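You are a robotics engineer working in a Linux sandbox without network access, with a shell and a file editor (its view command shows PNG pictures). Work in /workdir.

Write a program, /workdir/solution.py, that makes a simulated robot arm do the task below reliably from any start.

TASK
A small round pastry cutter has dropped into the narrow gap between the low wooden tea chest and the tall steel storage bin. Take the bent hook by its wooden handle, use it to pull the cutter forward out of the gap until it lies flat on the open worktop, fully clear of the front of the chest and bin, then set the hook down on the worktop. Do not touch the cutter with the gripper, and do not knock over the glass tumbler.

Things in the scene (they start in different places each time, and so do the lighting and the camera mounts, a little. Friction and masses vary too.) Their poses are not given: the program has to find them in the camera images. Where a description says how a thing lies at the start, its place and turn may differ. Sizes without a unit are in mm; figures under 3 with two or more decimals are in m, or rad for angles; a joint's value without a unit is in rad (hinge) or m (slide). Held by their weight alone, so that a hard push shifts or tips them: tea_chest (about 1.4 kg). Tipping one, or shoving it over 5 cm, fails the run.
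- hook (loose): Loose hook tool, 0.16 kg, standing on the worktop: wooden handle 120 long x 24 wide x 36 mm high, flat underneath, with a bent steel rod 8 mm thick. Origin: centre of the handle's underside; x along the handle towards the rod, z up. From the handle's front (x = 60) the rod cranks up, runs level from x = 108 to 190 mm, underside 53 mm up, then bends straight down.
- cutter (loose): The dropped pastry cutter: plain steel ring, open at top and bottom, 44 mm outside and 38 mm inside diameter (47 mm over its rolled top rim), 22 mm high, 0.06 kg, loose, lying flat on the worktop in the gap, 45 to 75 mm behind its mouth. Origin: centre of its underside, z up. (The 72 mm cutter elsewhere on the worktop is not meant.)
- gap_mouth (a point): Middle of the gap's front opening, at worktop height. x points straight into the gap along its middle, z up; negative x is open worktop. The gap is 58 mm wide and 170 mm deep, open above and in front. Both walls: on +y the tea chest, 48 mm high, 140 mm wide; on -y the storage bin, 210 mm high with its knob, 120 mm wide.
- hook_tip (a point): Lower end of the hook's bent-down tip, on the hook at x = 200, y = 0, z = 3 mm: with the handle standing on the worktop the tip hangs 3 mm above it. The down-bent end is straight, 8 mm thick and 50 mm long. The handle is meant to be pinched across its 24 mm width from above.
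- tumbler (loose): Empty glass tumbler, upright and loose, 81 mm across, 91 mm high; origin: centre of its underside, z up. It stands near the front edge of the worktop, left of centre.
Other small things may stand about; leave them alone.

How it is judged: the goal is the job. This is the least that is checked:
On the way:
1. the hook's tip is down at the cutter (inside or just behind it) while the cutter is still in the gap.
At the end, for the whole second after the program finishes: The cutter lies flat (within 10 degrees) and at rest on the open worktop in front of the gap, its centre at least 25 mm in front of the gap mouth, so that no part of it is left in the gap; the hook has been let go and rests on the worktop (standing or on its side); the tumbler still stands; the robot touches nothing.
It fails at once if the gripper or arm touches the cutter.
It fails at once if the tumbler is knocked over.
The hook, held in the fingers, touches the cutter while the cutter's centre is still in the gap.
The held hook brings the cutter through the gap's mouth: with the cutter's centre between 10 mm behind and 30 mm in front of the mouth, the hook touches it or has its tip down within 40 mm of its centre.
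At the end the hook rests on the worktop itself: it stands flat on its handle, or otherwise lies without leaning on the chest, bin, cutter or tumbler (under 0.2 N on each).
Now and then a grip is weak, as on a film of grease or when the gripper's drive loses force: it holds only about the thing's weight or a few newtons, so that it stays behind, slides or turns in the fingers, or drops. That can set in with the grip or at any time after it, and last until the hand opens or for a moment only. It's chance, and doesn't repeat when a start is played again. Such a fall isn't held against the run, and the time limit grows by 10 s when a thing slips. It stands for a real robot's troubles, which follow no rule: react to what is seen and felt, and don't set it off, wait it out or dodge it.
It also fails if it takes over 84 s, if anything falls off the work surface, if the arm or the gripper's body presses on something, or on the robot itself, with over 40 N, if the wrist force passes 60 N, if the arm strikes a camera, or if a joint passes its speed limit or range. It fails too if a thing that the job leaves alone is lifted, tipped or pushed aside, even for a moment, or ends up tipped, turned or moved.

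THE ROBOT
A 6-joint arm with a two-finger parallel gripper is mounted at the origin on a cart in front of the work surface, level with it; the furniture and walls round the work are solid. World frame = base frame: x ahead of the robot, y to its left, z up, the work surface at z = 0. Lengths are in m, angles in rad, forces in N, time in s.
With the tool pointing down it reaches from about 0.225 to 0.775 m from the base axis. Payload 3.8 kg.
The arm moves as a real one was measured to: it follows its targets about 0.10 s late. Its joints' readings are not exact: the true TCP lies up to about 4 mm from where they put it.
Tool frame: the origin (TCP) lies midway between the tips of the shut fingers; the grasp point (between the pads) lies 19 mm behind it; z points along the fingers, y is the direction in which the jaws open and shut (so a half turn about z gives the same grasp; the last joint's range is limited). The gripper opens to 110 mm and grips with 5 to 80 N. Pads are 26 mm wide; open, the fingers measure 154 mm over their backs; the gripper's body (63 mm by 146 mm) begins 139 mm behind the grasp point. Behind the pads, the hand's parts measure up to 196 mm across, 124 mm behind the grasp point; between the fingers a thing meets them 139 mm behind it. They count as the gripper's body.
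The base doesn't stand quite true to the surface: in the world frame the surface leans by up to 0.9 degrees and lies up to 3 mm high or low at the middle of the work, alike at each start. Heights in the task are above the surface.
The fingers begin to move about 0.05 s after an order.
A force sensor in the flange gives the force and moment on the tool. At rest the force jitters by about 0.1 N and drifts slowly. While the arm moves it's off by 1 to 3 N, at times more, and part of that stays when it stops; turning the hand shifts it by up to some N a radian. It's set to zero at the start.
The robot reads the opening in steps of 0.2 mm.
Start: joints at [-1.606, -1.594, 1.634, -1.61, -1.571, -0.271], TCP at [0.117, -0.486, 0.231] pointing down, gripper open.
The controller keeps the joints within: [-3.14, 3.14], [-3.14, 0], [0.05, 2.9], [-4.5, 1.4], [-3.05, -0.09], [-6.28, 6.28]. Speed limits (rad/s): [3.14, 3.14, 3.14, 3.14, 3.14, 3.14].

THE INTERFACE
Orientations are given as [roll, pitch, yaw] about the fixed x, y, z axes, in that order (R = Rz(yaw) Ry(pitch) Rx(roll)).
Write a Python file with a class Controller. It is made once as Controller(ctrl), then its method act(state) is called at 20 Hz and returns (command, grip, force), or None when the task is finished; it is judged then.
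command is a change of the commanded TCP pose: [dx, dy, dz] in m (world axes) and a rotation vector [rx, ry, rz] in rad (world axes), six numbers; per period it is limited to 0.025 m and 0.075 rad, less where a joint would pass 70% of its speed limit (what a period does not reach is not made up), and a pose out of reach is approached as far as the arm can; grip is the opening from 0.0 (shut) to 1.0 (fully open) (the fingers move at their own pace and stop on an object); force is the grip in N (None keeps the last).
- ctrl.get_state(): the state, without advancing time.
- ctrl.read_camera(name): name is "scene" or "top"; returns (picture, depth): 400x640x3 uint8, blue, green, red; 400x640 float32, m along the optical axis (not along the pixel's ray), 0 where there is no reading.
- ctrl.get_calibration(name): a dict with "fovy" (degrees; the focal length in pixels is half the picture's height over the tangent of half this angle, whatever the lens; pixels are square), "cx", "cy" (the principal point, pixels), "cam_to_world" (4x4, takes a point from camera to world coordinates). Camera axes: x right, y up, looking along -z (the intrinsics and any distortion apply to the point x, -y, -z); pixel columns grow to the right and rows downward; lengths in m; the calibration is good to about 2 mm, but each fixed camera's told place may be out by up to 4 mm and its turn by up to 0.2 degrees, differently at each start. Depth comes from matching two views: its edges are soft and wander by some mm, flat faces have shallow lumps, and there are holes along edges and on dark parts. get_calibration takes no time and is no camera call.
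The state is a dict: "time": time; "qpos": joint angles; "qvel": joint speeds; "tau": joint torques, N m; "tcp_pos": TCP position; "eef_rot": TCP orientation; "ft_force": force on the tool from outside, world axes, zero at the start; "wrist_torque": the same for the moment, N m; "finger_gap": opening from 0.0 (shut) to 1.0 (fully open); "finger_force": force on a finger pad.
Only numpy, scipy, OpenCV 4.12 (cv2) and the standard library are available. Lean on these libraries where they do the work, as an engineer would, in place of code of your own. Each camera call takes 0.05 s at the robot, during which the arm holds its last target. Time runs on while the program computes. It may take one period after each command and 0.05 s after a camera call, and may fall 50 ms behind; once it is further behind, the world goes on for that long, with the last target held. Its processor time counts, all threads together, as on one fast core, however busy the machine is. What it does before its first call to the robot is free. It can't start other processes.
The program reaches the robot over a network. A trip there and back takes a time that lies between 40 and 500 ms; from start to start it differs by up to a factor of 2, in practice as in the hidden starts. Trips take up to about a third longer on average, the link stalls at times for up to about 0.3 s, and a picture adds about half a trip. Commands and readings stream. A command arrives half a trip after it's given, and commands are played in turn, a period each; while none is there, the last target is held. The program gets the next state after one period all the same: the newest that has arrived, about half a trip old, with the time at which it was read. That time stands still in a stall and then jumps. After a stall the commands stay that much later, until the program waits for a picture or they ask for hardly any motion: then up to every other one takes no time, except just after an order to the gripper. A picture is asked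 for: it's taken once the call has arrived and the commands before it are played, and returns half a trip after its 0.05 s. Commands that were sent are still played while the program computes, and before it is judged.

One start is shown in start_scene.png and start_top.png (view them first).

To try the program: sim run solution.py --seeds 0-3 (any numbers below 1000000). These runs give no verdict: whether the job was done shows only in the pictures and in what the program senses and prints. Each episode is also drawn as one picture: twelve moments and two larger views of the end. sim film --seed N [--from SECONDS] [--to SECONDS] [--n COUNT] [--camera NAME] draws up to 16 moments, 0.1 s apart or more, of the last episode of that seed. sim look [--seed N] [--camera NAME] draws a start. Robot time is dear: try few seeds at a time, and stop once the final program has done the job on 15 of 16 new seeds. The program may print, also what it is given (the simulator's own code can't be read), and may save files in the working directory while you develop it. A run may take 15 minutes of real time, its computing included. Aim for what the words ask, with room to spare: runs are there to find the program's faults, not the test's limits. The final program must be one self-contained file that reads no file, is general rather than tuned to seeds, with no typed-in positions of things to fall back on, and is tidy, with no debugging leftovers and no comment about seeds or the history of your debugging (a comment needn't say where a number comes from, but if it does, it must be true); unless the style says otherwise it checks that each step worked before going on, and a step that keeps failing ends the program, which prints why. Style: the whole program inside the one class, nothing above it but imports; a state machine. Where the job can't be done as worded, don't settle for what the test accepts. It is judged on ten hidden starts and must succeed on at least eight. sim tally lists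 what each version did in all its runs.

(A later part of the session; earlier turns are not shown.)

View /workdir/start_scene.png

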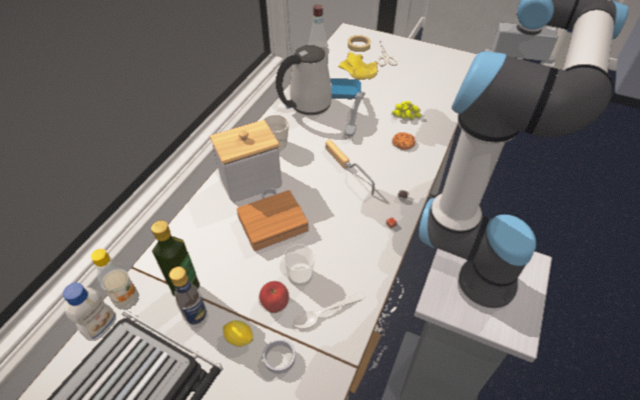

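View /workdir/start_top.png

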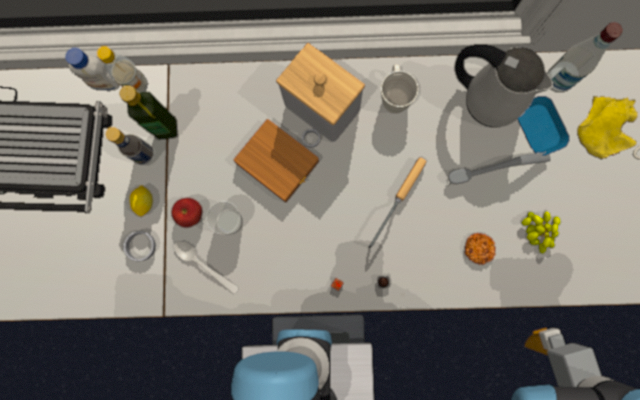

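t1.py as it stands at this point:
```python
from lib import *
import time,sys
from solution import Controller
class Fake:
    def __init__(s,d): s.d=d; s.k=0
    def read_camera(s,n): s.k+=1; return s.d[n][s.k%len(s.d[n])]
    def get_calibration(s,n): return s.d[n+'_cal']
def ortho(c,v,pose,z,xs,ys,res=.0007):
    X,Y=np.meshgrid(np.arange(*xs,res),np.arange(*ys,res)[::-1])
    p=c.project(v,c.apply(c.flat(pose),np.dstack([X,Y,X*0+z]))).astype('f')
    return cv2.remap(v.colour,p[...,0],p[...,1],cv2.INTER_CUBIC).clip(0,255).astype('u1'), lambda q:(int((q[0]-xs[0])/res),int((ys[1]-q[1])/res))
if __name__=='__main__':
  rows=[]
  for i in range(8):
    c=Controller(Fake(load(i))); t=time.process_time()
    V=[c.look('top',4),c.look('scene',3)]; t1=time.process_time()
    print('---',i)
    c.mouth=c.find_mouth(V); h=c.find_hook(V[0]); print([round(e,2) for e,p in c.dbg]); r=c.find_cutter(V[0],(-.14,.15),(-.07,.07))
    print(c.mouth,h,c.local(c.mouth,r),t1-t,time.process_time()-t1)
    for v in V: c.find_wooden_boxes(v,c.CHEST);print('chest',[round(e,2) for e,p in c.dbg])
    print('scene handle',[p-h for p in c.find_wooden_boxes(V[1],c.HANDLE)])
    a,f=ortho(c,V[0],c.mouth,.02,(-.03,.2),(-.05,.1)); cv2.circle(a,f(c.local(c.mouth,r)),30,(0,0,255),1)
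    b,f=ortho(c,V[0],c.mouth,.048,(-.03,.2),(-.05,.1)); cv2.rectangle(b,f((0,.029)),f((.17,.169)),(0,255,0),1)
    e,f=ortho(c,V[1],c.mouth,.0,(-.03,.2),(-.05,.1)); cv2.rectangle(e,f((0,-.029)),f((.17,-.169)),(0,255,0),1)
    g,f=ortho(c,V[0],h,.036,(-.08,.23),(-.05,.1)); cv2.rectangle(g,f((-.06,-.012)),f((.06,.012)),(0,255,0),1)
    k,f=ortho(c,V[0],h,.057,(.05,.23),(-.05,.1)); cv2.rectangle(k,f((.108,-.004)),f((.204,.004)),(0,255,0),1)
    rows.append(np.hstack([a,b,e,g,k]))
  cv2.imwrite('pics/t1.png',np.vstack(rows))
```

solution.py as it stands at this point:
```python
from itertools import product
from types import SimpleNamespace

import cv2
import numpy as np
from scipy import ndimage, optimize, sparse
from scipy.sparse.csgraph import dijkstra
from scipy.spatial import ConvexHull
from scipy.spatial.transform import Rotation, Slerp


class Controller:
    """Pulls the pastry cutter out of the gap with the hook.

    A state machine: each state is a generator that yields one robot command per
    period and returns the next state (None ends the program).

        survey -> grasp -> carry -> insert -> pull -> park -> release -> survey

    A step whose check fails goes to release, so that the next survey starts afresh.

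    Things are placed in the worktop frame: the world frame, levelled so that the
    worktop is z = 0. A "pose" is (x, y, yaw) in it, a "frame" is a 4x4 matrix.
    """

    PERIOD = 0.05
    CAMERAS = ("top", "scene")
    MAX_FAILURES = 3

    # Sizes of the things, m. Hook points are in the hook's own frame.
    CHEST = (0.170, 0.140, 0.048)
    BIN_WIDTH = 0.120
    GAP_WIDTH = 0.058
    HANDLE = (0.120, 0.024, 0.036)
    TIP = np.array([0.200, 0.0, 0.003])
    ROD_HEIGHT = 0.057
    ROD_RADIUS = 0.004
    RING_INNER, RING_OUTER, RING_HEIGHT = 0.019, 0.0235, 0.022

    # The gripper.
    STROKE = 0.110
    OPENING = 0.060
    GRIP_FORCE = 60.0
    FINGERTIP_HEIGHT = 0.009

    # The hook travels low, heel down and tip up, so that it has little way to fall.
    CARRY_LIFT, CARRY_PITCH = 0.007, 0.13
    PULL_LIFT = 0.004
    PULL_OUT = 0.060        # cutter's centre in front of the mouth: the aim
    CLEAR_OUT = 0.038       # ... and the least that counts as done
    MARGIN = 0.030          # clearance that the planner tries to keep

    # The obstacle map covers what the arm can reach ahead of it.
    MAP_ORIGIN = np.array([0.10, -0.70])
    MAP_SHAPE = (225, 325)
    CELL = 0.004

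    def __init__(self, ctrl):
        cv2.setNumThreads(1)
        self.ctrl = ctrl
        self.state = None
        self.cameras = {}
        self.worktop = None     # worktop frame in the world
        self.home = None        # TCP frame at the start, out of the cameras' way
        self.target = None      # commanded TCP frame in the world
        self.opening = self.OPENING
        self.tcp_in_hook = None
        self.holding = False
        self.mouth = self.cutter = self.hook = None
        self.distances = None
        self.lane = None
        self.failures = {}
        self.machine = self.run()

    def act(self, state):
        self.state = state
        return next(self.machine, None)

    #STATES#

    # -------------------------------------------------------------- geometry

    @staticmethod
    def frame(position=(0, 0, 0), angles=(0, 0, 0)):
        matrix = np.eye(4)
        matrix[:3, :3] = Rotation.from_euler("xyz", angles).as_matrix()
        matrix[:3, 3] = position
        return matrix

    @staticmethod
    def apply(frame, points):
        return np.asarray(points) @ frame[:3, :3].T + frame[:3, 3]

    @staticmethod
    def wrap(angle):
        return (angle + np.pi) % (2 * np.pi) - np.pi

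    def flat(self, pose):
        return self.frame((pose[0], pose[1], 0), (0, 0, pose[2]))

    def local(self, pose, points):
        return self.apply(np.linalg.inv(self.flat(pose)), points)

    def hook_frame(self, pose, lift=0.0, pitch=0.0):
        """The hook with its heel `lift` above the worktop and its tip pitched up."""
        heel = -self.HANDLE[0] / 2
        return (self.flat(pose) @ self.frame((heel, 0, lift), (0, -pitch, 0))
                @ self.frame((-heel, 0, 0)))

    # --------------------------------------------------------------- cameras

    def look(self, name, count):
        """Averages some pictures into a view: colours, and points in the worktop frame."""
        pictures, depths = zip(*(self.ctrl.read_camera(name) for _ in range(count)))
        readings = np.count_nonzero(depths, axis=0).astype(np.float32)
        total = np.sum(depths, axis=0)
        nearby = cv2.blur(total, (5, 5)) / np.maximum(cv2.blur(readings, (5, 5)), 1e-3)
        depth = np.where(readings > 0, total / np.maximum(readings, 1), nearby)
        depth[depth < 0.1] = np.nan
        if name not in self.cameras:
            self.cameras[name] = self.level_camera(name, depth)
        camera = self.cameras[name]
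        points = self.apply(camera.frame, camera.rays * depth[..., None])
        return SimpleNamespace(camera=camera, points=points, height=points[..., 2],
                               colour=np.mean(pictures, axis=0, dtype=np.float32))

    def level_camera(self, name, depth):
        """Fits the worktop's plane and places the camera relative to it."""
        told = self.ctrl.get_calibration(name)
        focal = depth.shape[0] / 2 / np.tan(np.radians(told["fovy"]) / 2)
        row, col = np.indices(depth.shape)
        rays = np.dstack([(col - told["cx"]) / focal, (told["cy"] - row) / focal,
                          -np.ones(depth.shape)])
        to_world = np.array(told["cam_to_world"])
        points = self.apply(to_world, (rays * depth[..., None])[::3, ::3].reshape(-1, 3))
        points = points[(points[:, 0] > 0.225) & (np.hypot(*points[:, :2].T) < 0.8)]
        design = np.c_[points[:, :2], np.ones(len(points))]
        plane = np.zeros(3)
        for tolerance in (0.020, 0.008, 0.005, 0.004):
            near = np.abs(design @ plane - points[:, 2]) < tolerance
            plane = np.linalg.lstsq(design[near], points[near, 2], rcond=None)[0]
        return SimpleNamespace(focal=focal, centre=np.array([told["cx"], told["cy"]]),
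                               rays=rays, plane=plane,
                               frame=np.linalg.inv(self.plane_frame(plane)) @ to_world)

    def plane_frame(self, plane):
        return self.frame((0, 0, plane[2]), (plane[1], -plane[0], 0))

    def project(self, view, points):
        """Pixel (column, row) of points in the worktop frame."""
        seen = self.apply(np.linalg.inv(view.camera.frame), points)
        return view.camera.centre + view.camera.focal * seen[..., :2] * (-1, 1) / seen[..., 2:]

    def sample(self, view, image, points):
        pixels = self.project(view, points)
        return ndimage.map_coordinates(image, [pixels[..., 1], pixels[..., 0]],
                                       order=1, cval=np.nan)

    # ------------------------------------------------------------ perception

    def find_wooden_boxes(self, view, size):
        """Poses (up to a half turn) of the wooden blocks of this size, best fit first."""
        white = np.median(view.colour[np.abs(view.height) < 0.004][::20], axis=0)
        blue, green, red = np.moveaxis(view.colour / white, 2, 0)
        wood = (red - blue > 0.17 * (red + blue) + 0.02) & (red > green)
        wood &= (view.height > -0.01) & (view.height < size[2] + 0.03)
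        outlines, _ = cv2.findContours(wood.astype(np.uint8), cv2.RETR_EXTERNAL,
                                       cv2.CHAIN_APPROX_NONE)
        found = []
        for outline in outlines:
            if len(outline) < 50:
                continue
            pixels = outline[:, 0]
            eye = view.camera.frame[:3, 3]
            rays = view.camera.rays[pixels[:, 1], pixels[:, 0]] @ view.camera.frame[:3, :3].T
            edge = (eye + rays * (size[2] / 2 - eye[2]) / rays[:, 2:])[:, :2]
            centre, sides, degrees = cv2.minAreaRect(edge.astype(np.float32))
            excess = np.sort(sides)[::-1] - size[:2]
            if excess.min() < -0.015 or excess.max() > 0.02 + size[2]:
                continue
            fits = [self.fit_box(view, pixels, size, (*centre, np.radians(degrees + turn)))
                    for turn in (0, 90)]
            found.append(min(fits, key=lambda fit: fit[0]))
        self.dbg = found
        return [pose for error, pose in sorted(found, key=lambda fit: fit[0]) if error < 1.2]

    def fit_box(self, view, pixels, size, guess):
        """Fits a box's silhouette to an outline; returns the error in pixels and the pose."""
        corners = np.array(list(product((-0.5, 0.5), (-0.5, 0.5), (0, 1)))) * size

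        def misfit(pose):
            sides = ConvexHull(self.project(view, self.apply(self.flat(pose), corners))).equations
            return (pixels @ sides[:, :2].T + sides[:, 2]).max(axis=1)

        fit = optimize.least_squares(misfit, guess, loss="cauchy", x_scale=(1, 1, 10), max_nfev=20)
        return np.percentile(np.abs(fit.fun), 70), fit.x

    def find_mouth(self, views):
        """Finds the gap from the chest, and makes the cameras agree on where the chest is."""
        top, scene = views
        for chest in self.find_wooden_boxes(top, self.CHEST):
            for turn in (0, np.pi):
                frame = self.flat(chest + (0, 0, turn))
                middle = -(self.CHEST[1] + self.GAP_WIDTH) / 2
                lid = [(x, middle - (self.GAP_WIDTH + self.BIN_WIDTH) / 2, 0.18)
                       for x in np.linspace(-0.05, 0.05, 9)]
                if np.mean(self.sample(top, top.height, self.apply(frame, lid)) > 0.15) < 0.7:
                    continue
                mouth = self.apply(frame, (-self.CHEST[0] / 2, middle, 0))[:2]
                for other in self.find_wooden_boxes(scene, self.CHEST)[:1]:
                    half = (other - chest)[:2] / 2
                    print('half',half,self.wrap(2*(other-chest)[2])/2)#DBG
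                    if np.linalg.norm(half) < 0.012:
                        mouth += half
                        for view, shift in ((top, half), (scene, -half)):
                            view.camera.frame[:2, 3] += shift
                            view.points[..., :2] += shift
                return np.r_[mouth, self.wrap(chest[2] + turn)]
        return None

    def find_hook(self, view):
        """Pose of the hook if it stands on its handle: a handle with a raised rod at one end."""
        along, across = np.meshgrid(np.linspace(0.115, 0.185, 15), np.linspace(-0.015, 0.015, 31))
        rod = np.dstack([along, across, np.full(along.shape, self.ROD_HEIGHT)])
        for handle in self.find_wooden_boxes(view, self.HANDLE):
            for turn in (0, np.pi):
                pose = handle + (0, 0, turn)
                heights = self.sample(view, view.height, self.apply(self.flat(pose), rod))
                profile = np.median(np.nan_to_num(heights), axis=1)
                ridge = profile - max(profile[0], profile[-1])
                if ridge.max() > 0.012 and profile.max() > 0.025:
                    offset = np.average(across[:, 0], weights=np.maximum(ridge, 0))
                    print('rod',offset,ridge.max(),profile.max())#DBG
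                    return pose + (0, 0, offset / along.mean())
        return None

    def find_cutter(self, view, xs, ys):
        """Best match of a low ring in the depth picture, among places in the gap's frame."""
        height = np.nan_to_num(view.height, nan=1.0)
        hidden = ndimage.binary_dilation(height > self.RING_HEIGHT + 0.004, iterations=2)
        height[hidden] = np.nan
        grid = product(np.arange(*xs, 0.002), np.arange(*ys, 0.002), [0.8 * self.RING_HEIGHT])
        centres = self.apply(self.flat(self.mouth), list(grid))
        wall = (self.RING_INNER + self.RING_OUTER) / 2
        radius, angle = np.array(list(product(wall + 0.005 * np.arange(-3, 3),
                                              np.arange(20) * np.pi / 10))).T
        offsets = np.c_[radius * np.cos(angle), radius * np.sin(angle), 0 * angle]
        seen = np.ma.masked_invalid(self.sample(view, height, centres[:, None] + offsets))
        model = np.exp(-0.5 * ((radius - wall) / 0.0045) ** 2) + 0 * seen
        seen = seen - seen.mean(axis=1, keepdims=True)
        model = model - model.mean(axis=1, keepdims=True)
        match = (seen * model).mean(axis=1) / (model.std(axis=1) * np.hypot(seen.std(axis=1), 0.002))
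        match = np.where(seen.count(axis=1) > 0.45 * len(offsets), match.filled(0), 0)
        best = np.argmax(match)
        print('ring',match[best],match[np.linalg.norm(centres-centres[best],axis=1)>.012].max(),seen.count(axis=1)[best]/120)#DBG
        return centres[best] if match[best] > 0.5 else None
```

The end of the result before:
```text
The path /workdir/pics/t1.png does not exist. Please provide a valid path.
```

```bash
cd /workdir; sed -i 's/^class Fake:/if not hasattr(Controller,"run"): Controller.run=lambda s:None\nclass Fake:/' t1.py; python3 t1.py
```

View /workdir/pics/t1.png

```text
--- 0
[np.float64(1.51)]
Traceback (most recent call last):
  File "/workdir/t1.py", line 19, in <module>
    c.mouth=c.find_mouth(V); h=c.find_hook(V[0]); print([round(e,2) for e,p in c.dbg]); r=c.find_cutter(V[0],(-.14,.15),(-.07,.07))
                                                                                          ~~~~~~~~~~~~~^^^^^^^^^^^^^^^^^^^^^^^^^^^^
  File "/workdir/solution.py", line 243, in find_cutter
    centres = self.apply(self.flat(self.mouth), list(grid))
                         ~~~~~~~~~^^^^^^^^^^^^
  File "/workdir/solution.py", line 99, in flat
    return self.frame((pose[0], pose[1], 0), (0, 0, pose[2]))
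                       ~~~~^^^
TypeError: 'NoneType' object is not subscriptable
```

```text
The path /workdir/pics/t1.png does not exist. Please provide a valid path.
```

```bash
cd /workdir; cat > t2.py <<'E'
from t1 import *
rows=[]
for i in (0,1,5,6):
    c=Controller(Fake(load(i))); V=[c.look('top',4),c.look('scene',3)]
    r=[]
    for v in V:
      for size in(c.CHEST,c.HANDLE):
        c.find_wooden_boxes(v,size); print(i,size,c.dbg)
        if not c.dbg: r.append(np.zeros((480,480,3),'u1')); continue
        p=min(c.dbg,key=lambda f:f[0])[1]
        b,f=ortho(c,v,p,size[2],(-.12,.11999),(-.12,.11999),.0005); cv2.rectangle(b,f((-size[0]/2,-size[1]/2)),f((size[0]/2,size[1]/2)),(0,255,0),1); r.append(b)
    rows.append(np.hstack(r))
cv2.imwrite('pics/t1.png',np.vstack(rows))
E
python3 t2.py
```

View /workdir/pics/t1.png

```text
0 (0.17, 0.14, 0.048) [(np.float64(1.3128381630683321), array([0.5779, 0.1558, 0.7197])), (np.float64(5.658188479213948), array([ 0.6791, -0.733 ,  1.4759]))]
0 (0.12, 0.024, 0.036) [(np.float64(1.5145872731026202), array([ 0.545 , -0.1225,  2.2825]))]
0 (0.17, 0.14, 0.048) [(np.float64(2.2242253513458308), array([0.5753, 0.1537, 0.7268])), (np.float64(4.912252020052113), array([ 0.6904, -0.7254,  1.251 ]))]
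0 (0.12, 0.024, 0.036) [(np.float64(2.1023304233097915), array([ 0.5466, -0.1373,  2.1128]))]
1 (0.17, 0.14, 0.048) [(np.float64(0.9593854337177792), array([0.5108, 0.1222, 0.9438])), (np.float64(7.340966378132231), array([ 0.6787, -0.7472,  1.4395]))]
1 (0.12, 0.024, 0.036) [(np.float64(1.7644103542629808), array([ 0.4818, -0.2985,  1.5296])), (np.float64(2.7174837119324025), array([0.4704, 0.3632, 0.2323]))]
1 (0.17, 0.14, 0.048) [(np.float64(2.5402735261739764), array([0.5185, 0.1148, 0.934 ])), (np.float64(4.701868979778086), array([ 0.7005, -0.7208, 10.6742]))]
1 (0.12, 0.024, 0.036) [(np.float64(2.8027297269389577), array([ 0.492 , -0.2857,  1.4536]))]
5 (0.17, 0.14, 0.048) [(np.float64(1.4915544783950594), array([0.6147, 0.1095, 0.77  ])), (np.float64(7.495065727214989), array([ 0.6775, -0.7464,  1.4152]))]
5 (0.12, 0.024, 0.036) [(np.float64(3.4310600196787533), array([0.3993, 0.3531, 2.8018])), (np.float64(2.313890755898765), array([ 0.5717, -0.1128,  4.5136]))]
5 (0.17, 0.14, 0.048) [(np.float64(1.7626690855073122), array([0.627 , 0.1065, 0.7564])), (np.float64(6.318116693462389), array([ 0.6683, -0.8293,  4.2799]))]
5 (0.12, 0.024, 0.036) [(np.float64(2.3852803008733527), array([ 0.5795, -0.1243,  1.6096]))]
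6 (0.17, 0.14, 0.048) [(np.float64(1.056074674717281), array([0.5519, 0.2061, 0.8045])), (np.float64(7.721588190999443), array([ 0.6811, -0.7493,  1.4348]))]
6 (0.12, 0.024, 0.036) [(np.float64(2.066926965650265), array([ 0.4799, -0.1853,  0.1534]))]
6 (0.17, 0.14, 0.048) [(np.float64(2.1293306785179533), array([0.5611, 0.2062, 0.7921])), (np.float64(5.471156234513466), array([ 0.695 , -0.8179,  1.8611]))]
6 (0.12, 0.024, 0.036) [(np.float64(3.3612585485545936), array([ 0.4761, -0.1934,  0.5774]))]
```

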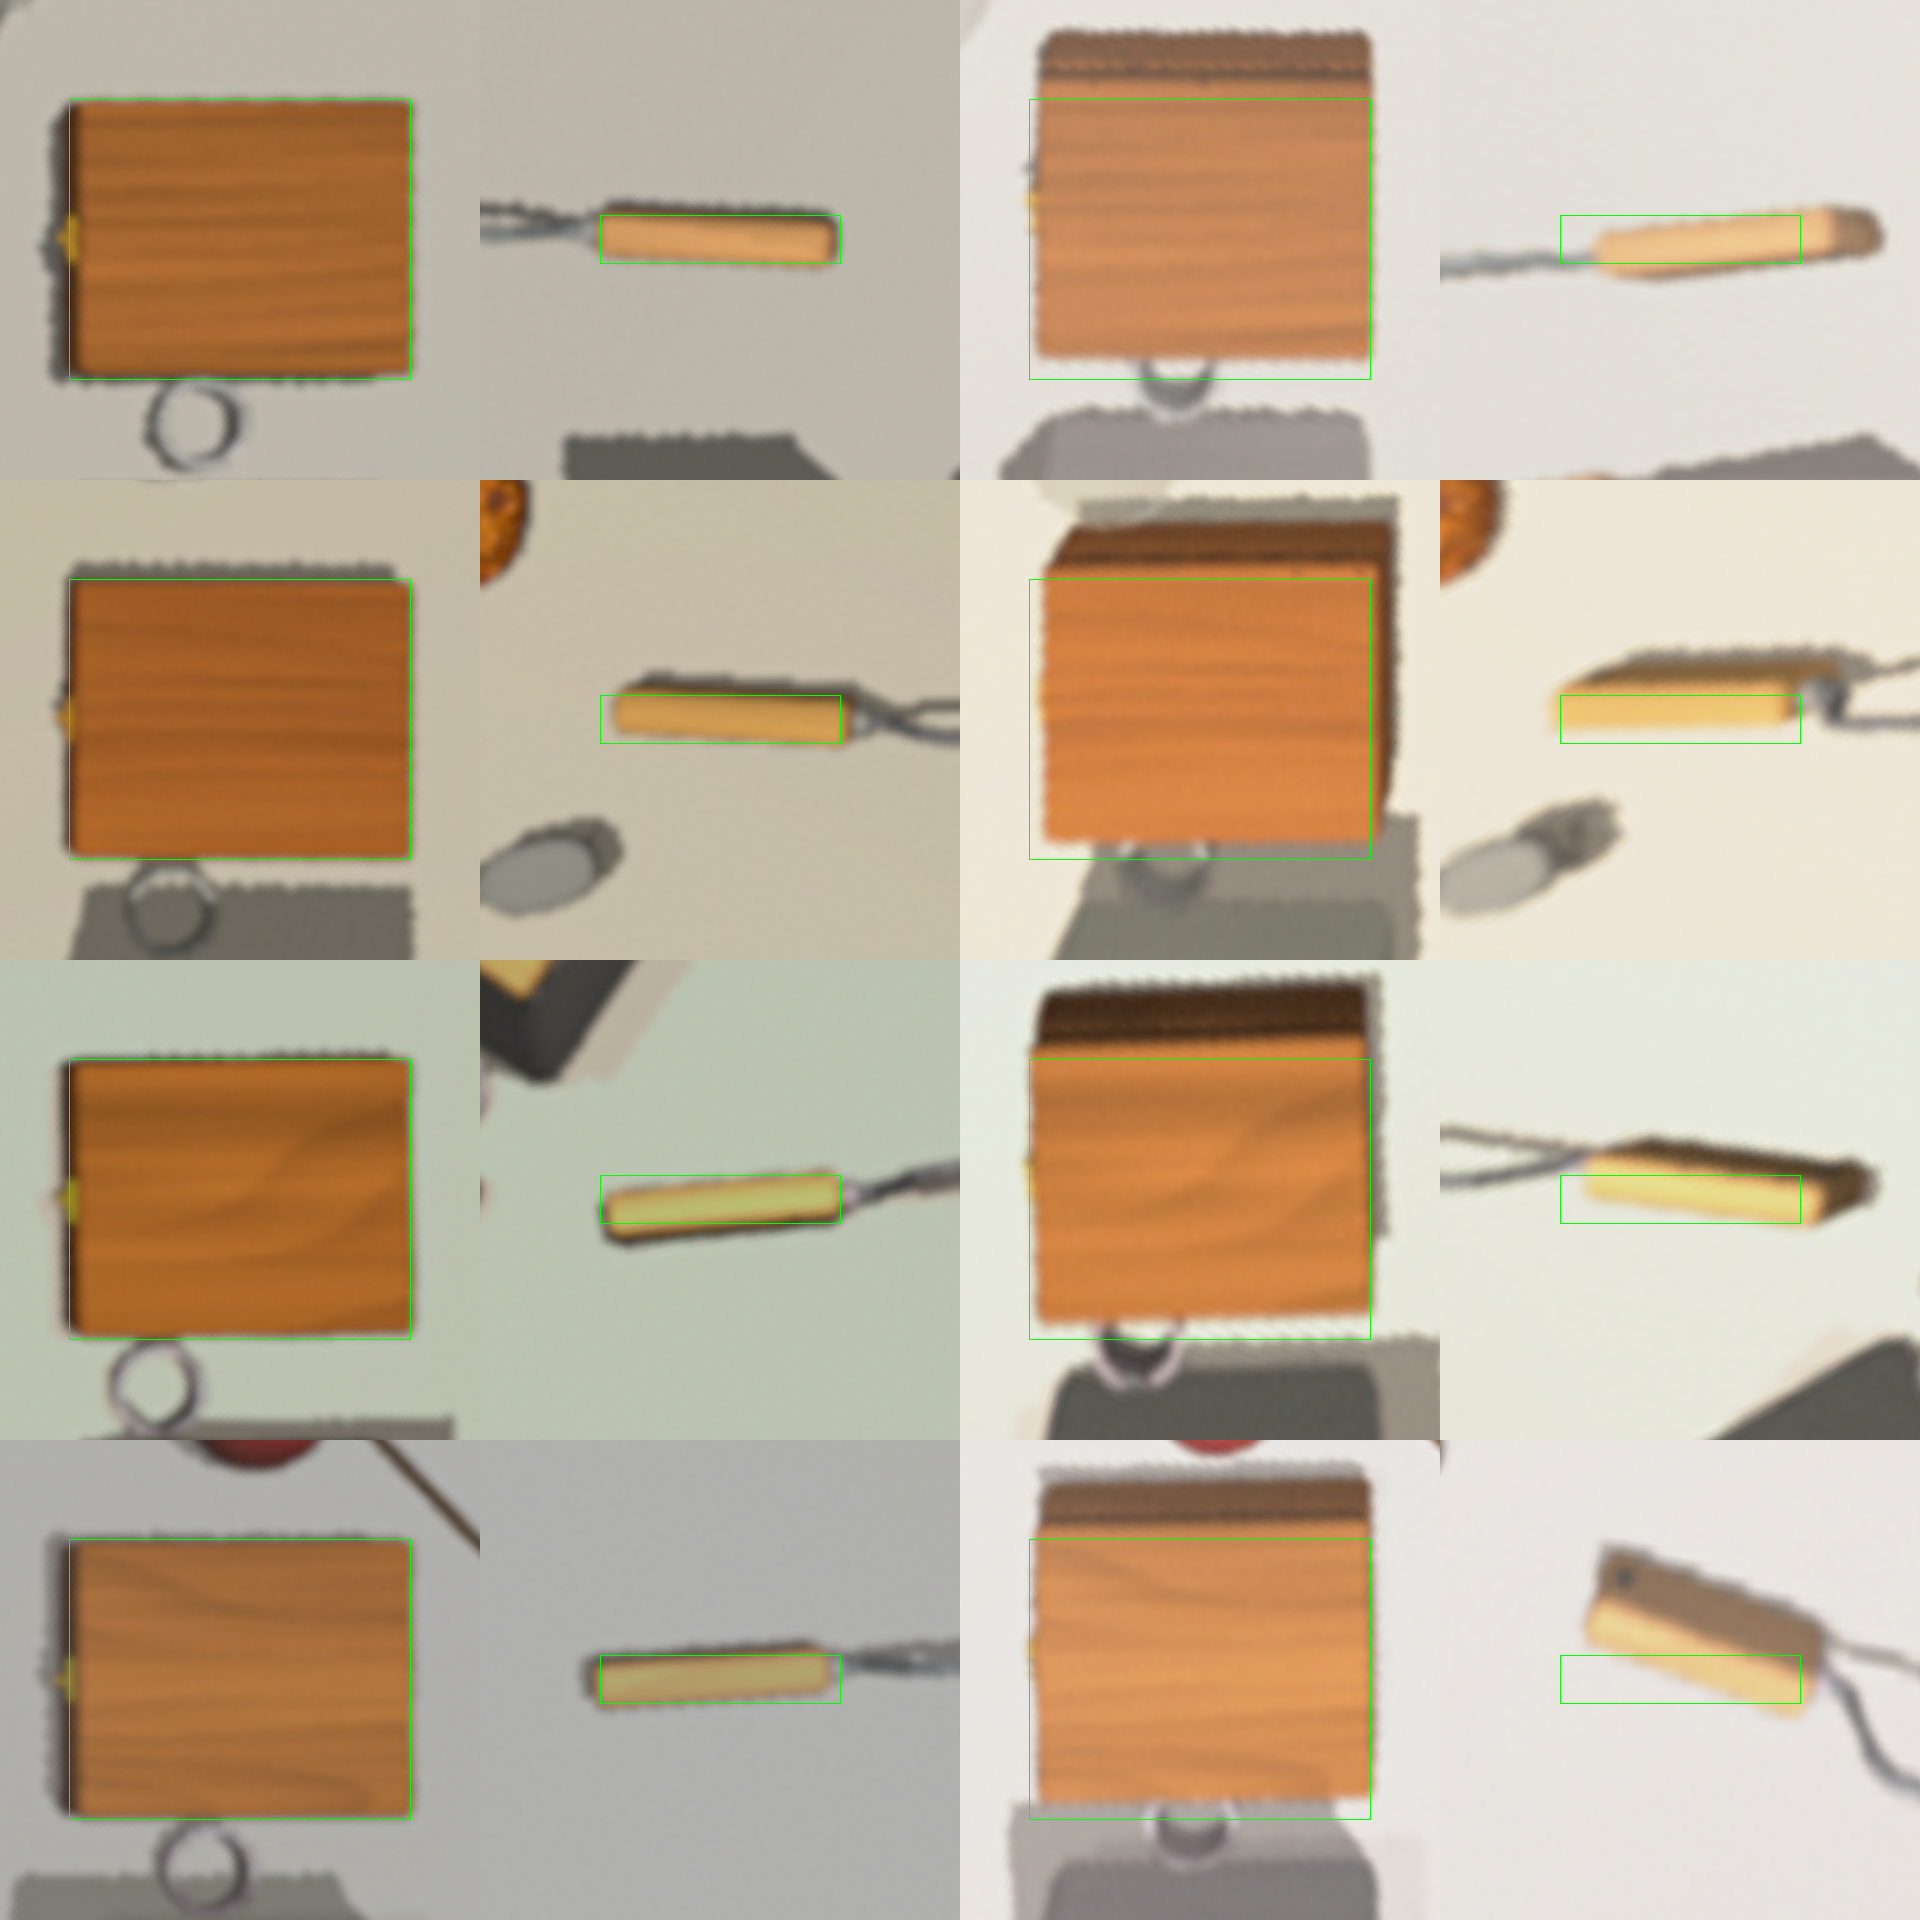

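```bash
cd /workdir; python3 - <<'E'
s=open('solution.py').read()
a=s.index('        def misfit(pose):'); b=s.index('    def find_mouth')
s=s[:a]+'''        def misfit(change):
            box = self.apply(self.flat(guess + change[:3]), corners)
            sides = ConvexHull(self.project(view, box)).equations
            return (pixels @ sides[:, :2].T + sides[:, 2]).max(axis=1) - change[3]

        # The fourth unknown is how far the colour bleeds over the silhouette.
        fit = optimize.least_squares(misfit, np.zeros(4), loss="soft_l1", f_scale=0.5,
                                     x_scale=(0.003, 0.003, 0.03, 0.5), ftol=1e-3, max_nfev=25)
        return np.percentile(np.abs(fit.fun), 70), guess + fit.x[:3]

'''+s[b:]
s=s.replace('''            fits = [self.fit_box(view, pixels, size, (*centre, np.radians(degrees + turn)))
                    for turn in (0, 90)]''','''            guesses = [np.r_[centre, np.radians(degrees + turn)] for turn in (0, 90)]
            fits = [self.fit_box(view, pixels, size, guess) for guess in guesses]''')
s=s.replace("& (red > green)","& (red > 0.9 * green)")
open('solution.py','w').write(s)
E
python3 t2.py
```

View /workdir/pics/t1.png

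```text
0 (0.17, 0.14, 0.048) [(np.float64(0.5401683972745531), array([0.5799, 0.1581, 0.7211])), (np.float64(3.5543087515259835), array([ 0.6797, -0.7684,  3.0465]))]
0 (0.12, 0.024, 0.036) [(np.float64(0.3373542837689907), array([ 0.5481, -0.1255,  2.2322]))]
0 (0.17, 0.14, 0.048) [(np.float64(0.6023419046596293), array([0.5731, 0.1591, 0.7243])), (np.float64(1.8777861165920589), array([ 0.6685, -0.7747,  2.7374]))]
0 (0.12, 0.024, 0.036) [(np.float64(0.375653509517611), array([ 0.5411, -0.1275, -0.9058]))]
1 (0.17, 0.14, 0.048) [(np.float64(0.580266465774028), array([0.512 , 0.1241, 0.9398])), (np.float64(4.036633987965127), array([ 0.6779, -0.7773,  2.9745]))]
1 (0.12, 0.024, 0.036) [(np.float64(0.3578801177189223), array([ 0.4817, -0.2945,  1.4729])), (np.float64(2.183296446718245), array([0.473 , 0.3428, 2.9256]))]
1 (0.17, 0.14, 0.048) [(np.float64(0.3509007234023316), array([0.5175, 0.1198, 0.9389])), (np.float64(1.8247592069185319), array([ 0.6793, -0.7722, -0.2669]))]
1 (0.12, 0.024, 0.036) [(np.float64(0.3806589742505202), array([ 0.4862, -0.2951,  1.4815]))]
5 (0.17, 0.14, 0.048) [(np.float64(0.620827120014917), array([0.6171, 0.1124, 0.788 ])), (np.float64(4.036904678582011), array([ 0.677 , -0.7787,  2.9578]))]
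5 (0.12, 0.024, 0.036) [(np.float64(2.7864848669861066), array([0.3824, 0.3255, 0.1252])), (np.float64(0.38518239911376834), array([ 0.5716, -0.1139,  1.4708]))]
5 (0.17, 0.14, 0.048) [(np.float64(0.5923207039346883), array([0.624 , 0.1103, 0.7938])), (np.float64(1.8258443323981777), array([ 0.6842, -0.7777,  2.8441]))]
5 (0.12, 0.024, 0.036) [(np.float64(0.3833750439965604), array([ 0.5778, -0.1172,  1.4683]))]
6 (0.17, 0.14, 0.048) [(np.float64(0.6498225990083444), array([0.5546, 0.209 , 0.8074])), (np.float64(3.9088744696829765), array([ 0.6812, -0.7797,  2.971 ]))]
6 (0.12, 0.024, 0.036) [(np.float64(0.34906852017146683), array([ 0.4762, -0.1859,  0.2278]))]
6 (0.17, 0.14, 0.048) [(np.float64(0.4683007385535476), array([0.5588, 0.2105, 0.8115])), (np.float64(1.9554931352903377), array([ 0.6821, -0.7729,  2.7404]))]
6 (0.12, 0.024, 0.036) [(np.float64(0.3944679006697083), array([ 0.4804, -0.1842,  0.233 ]))]
```

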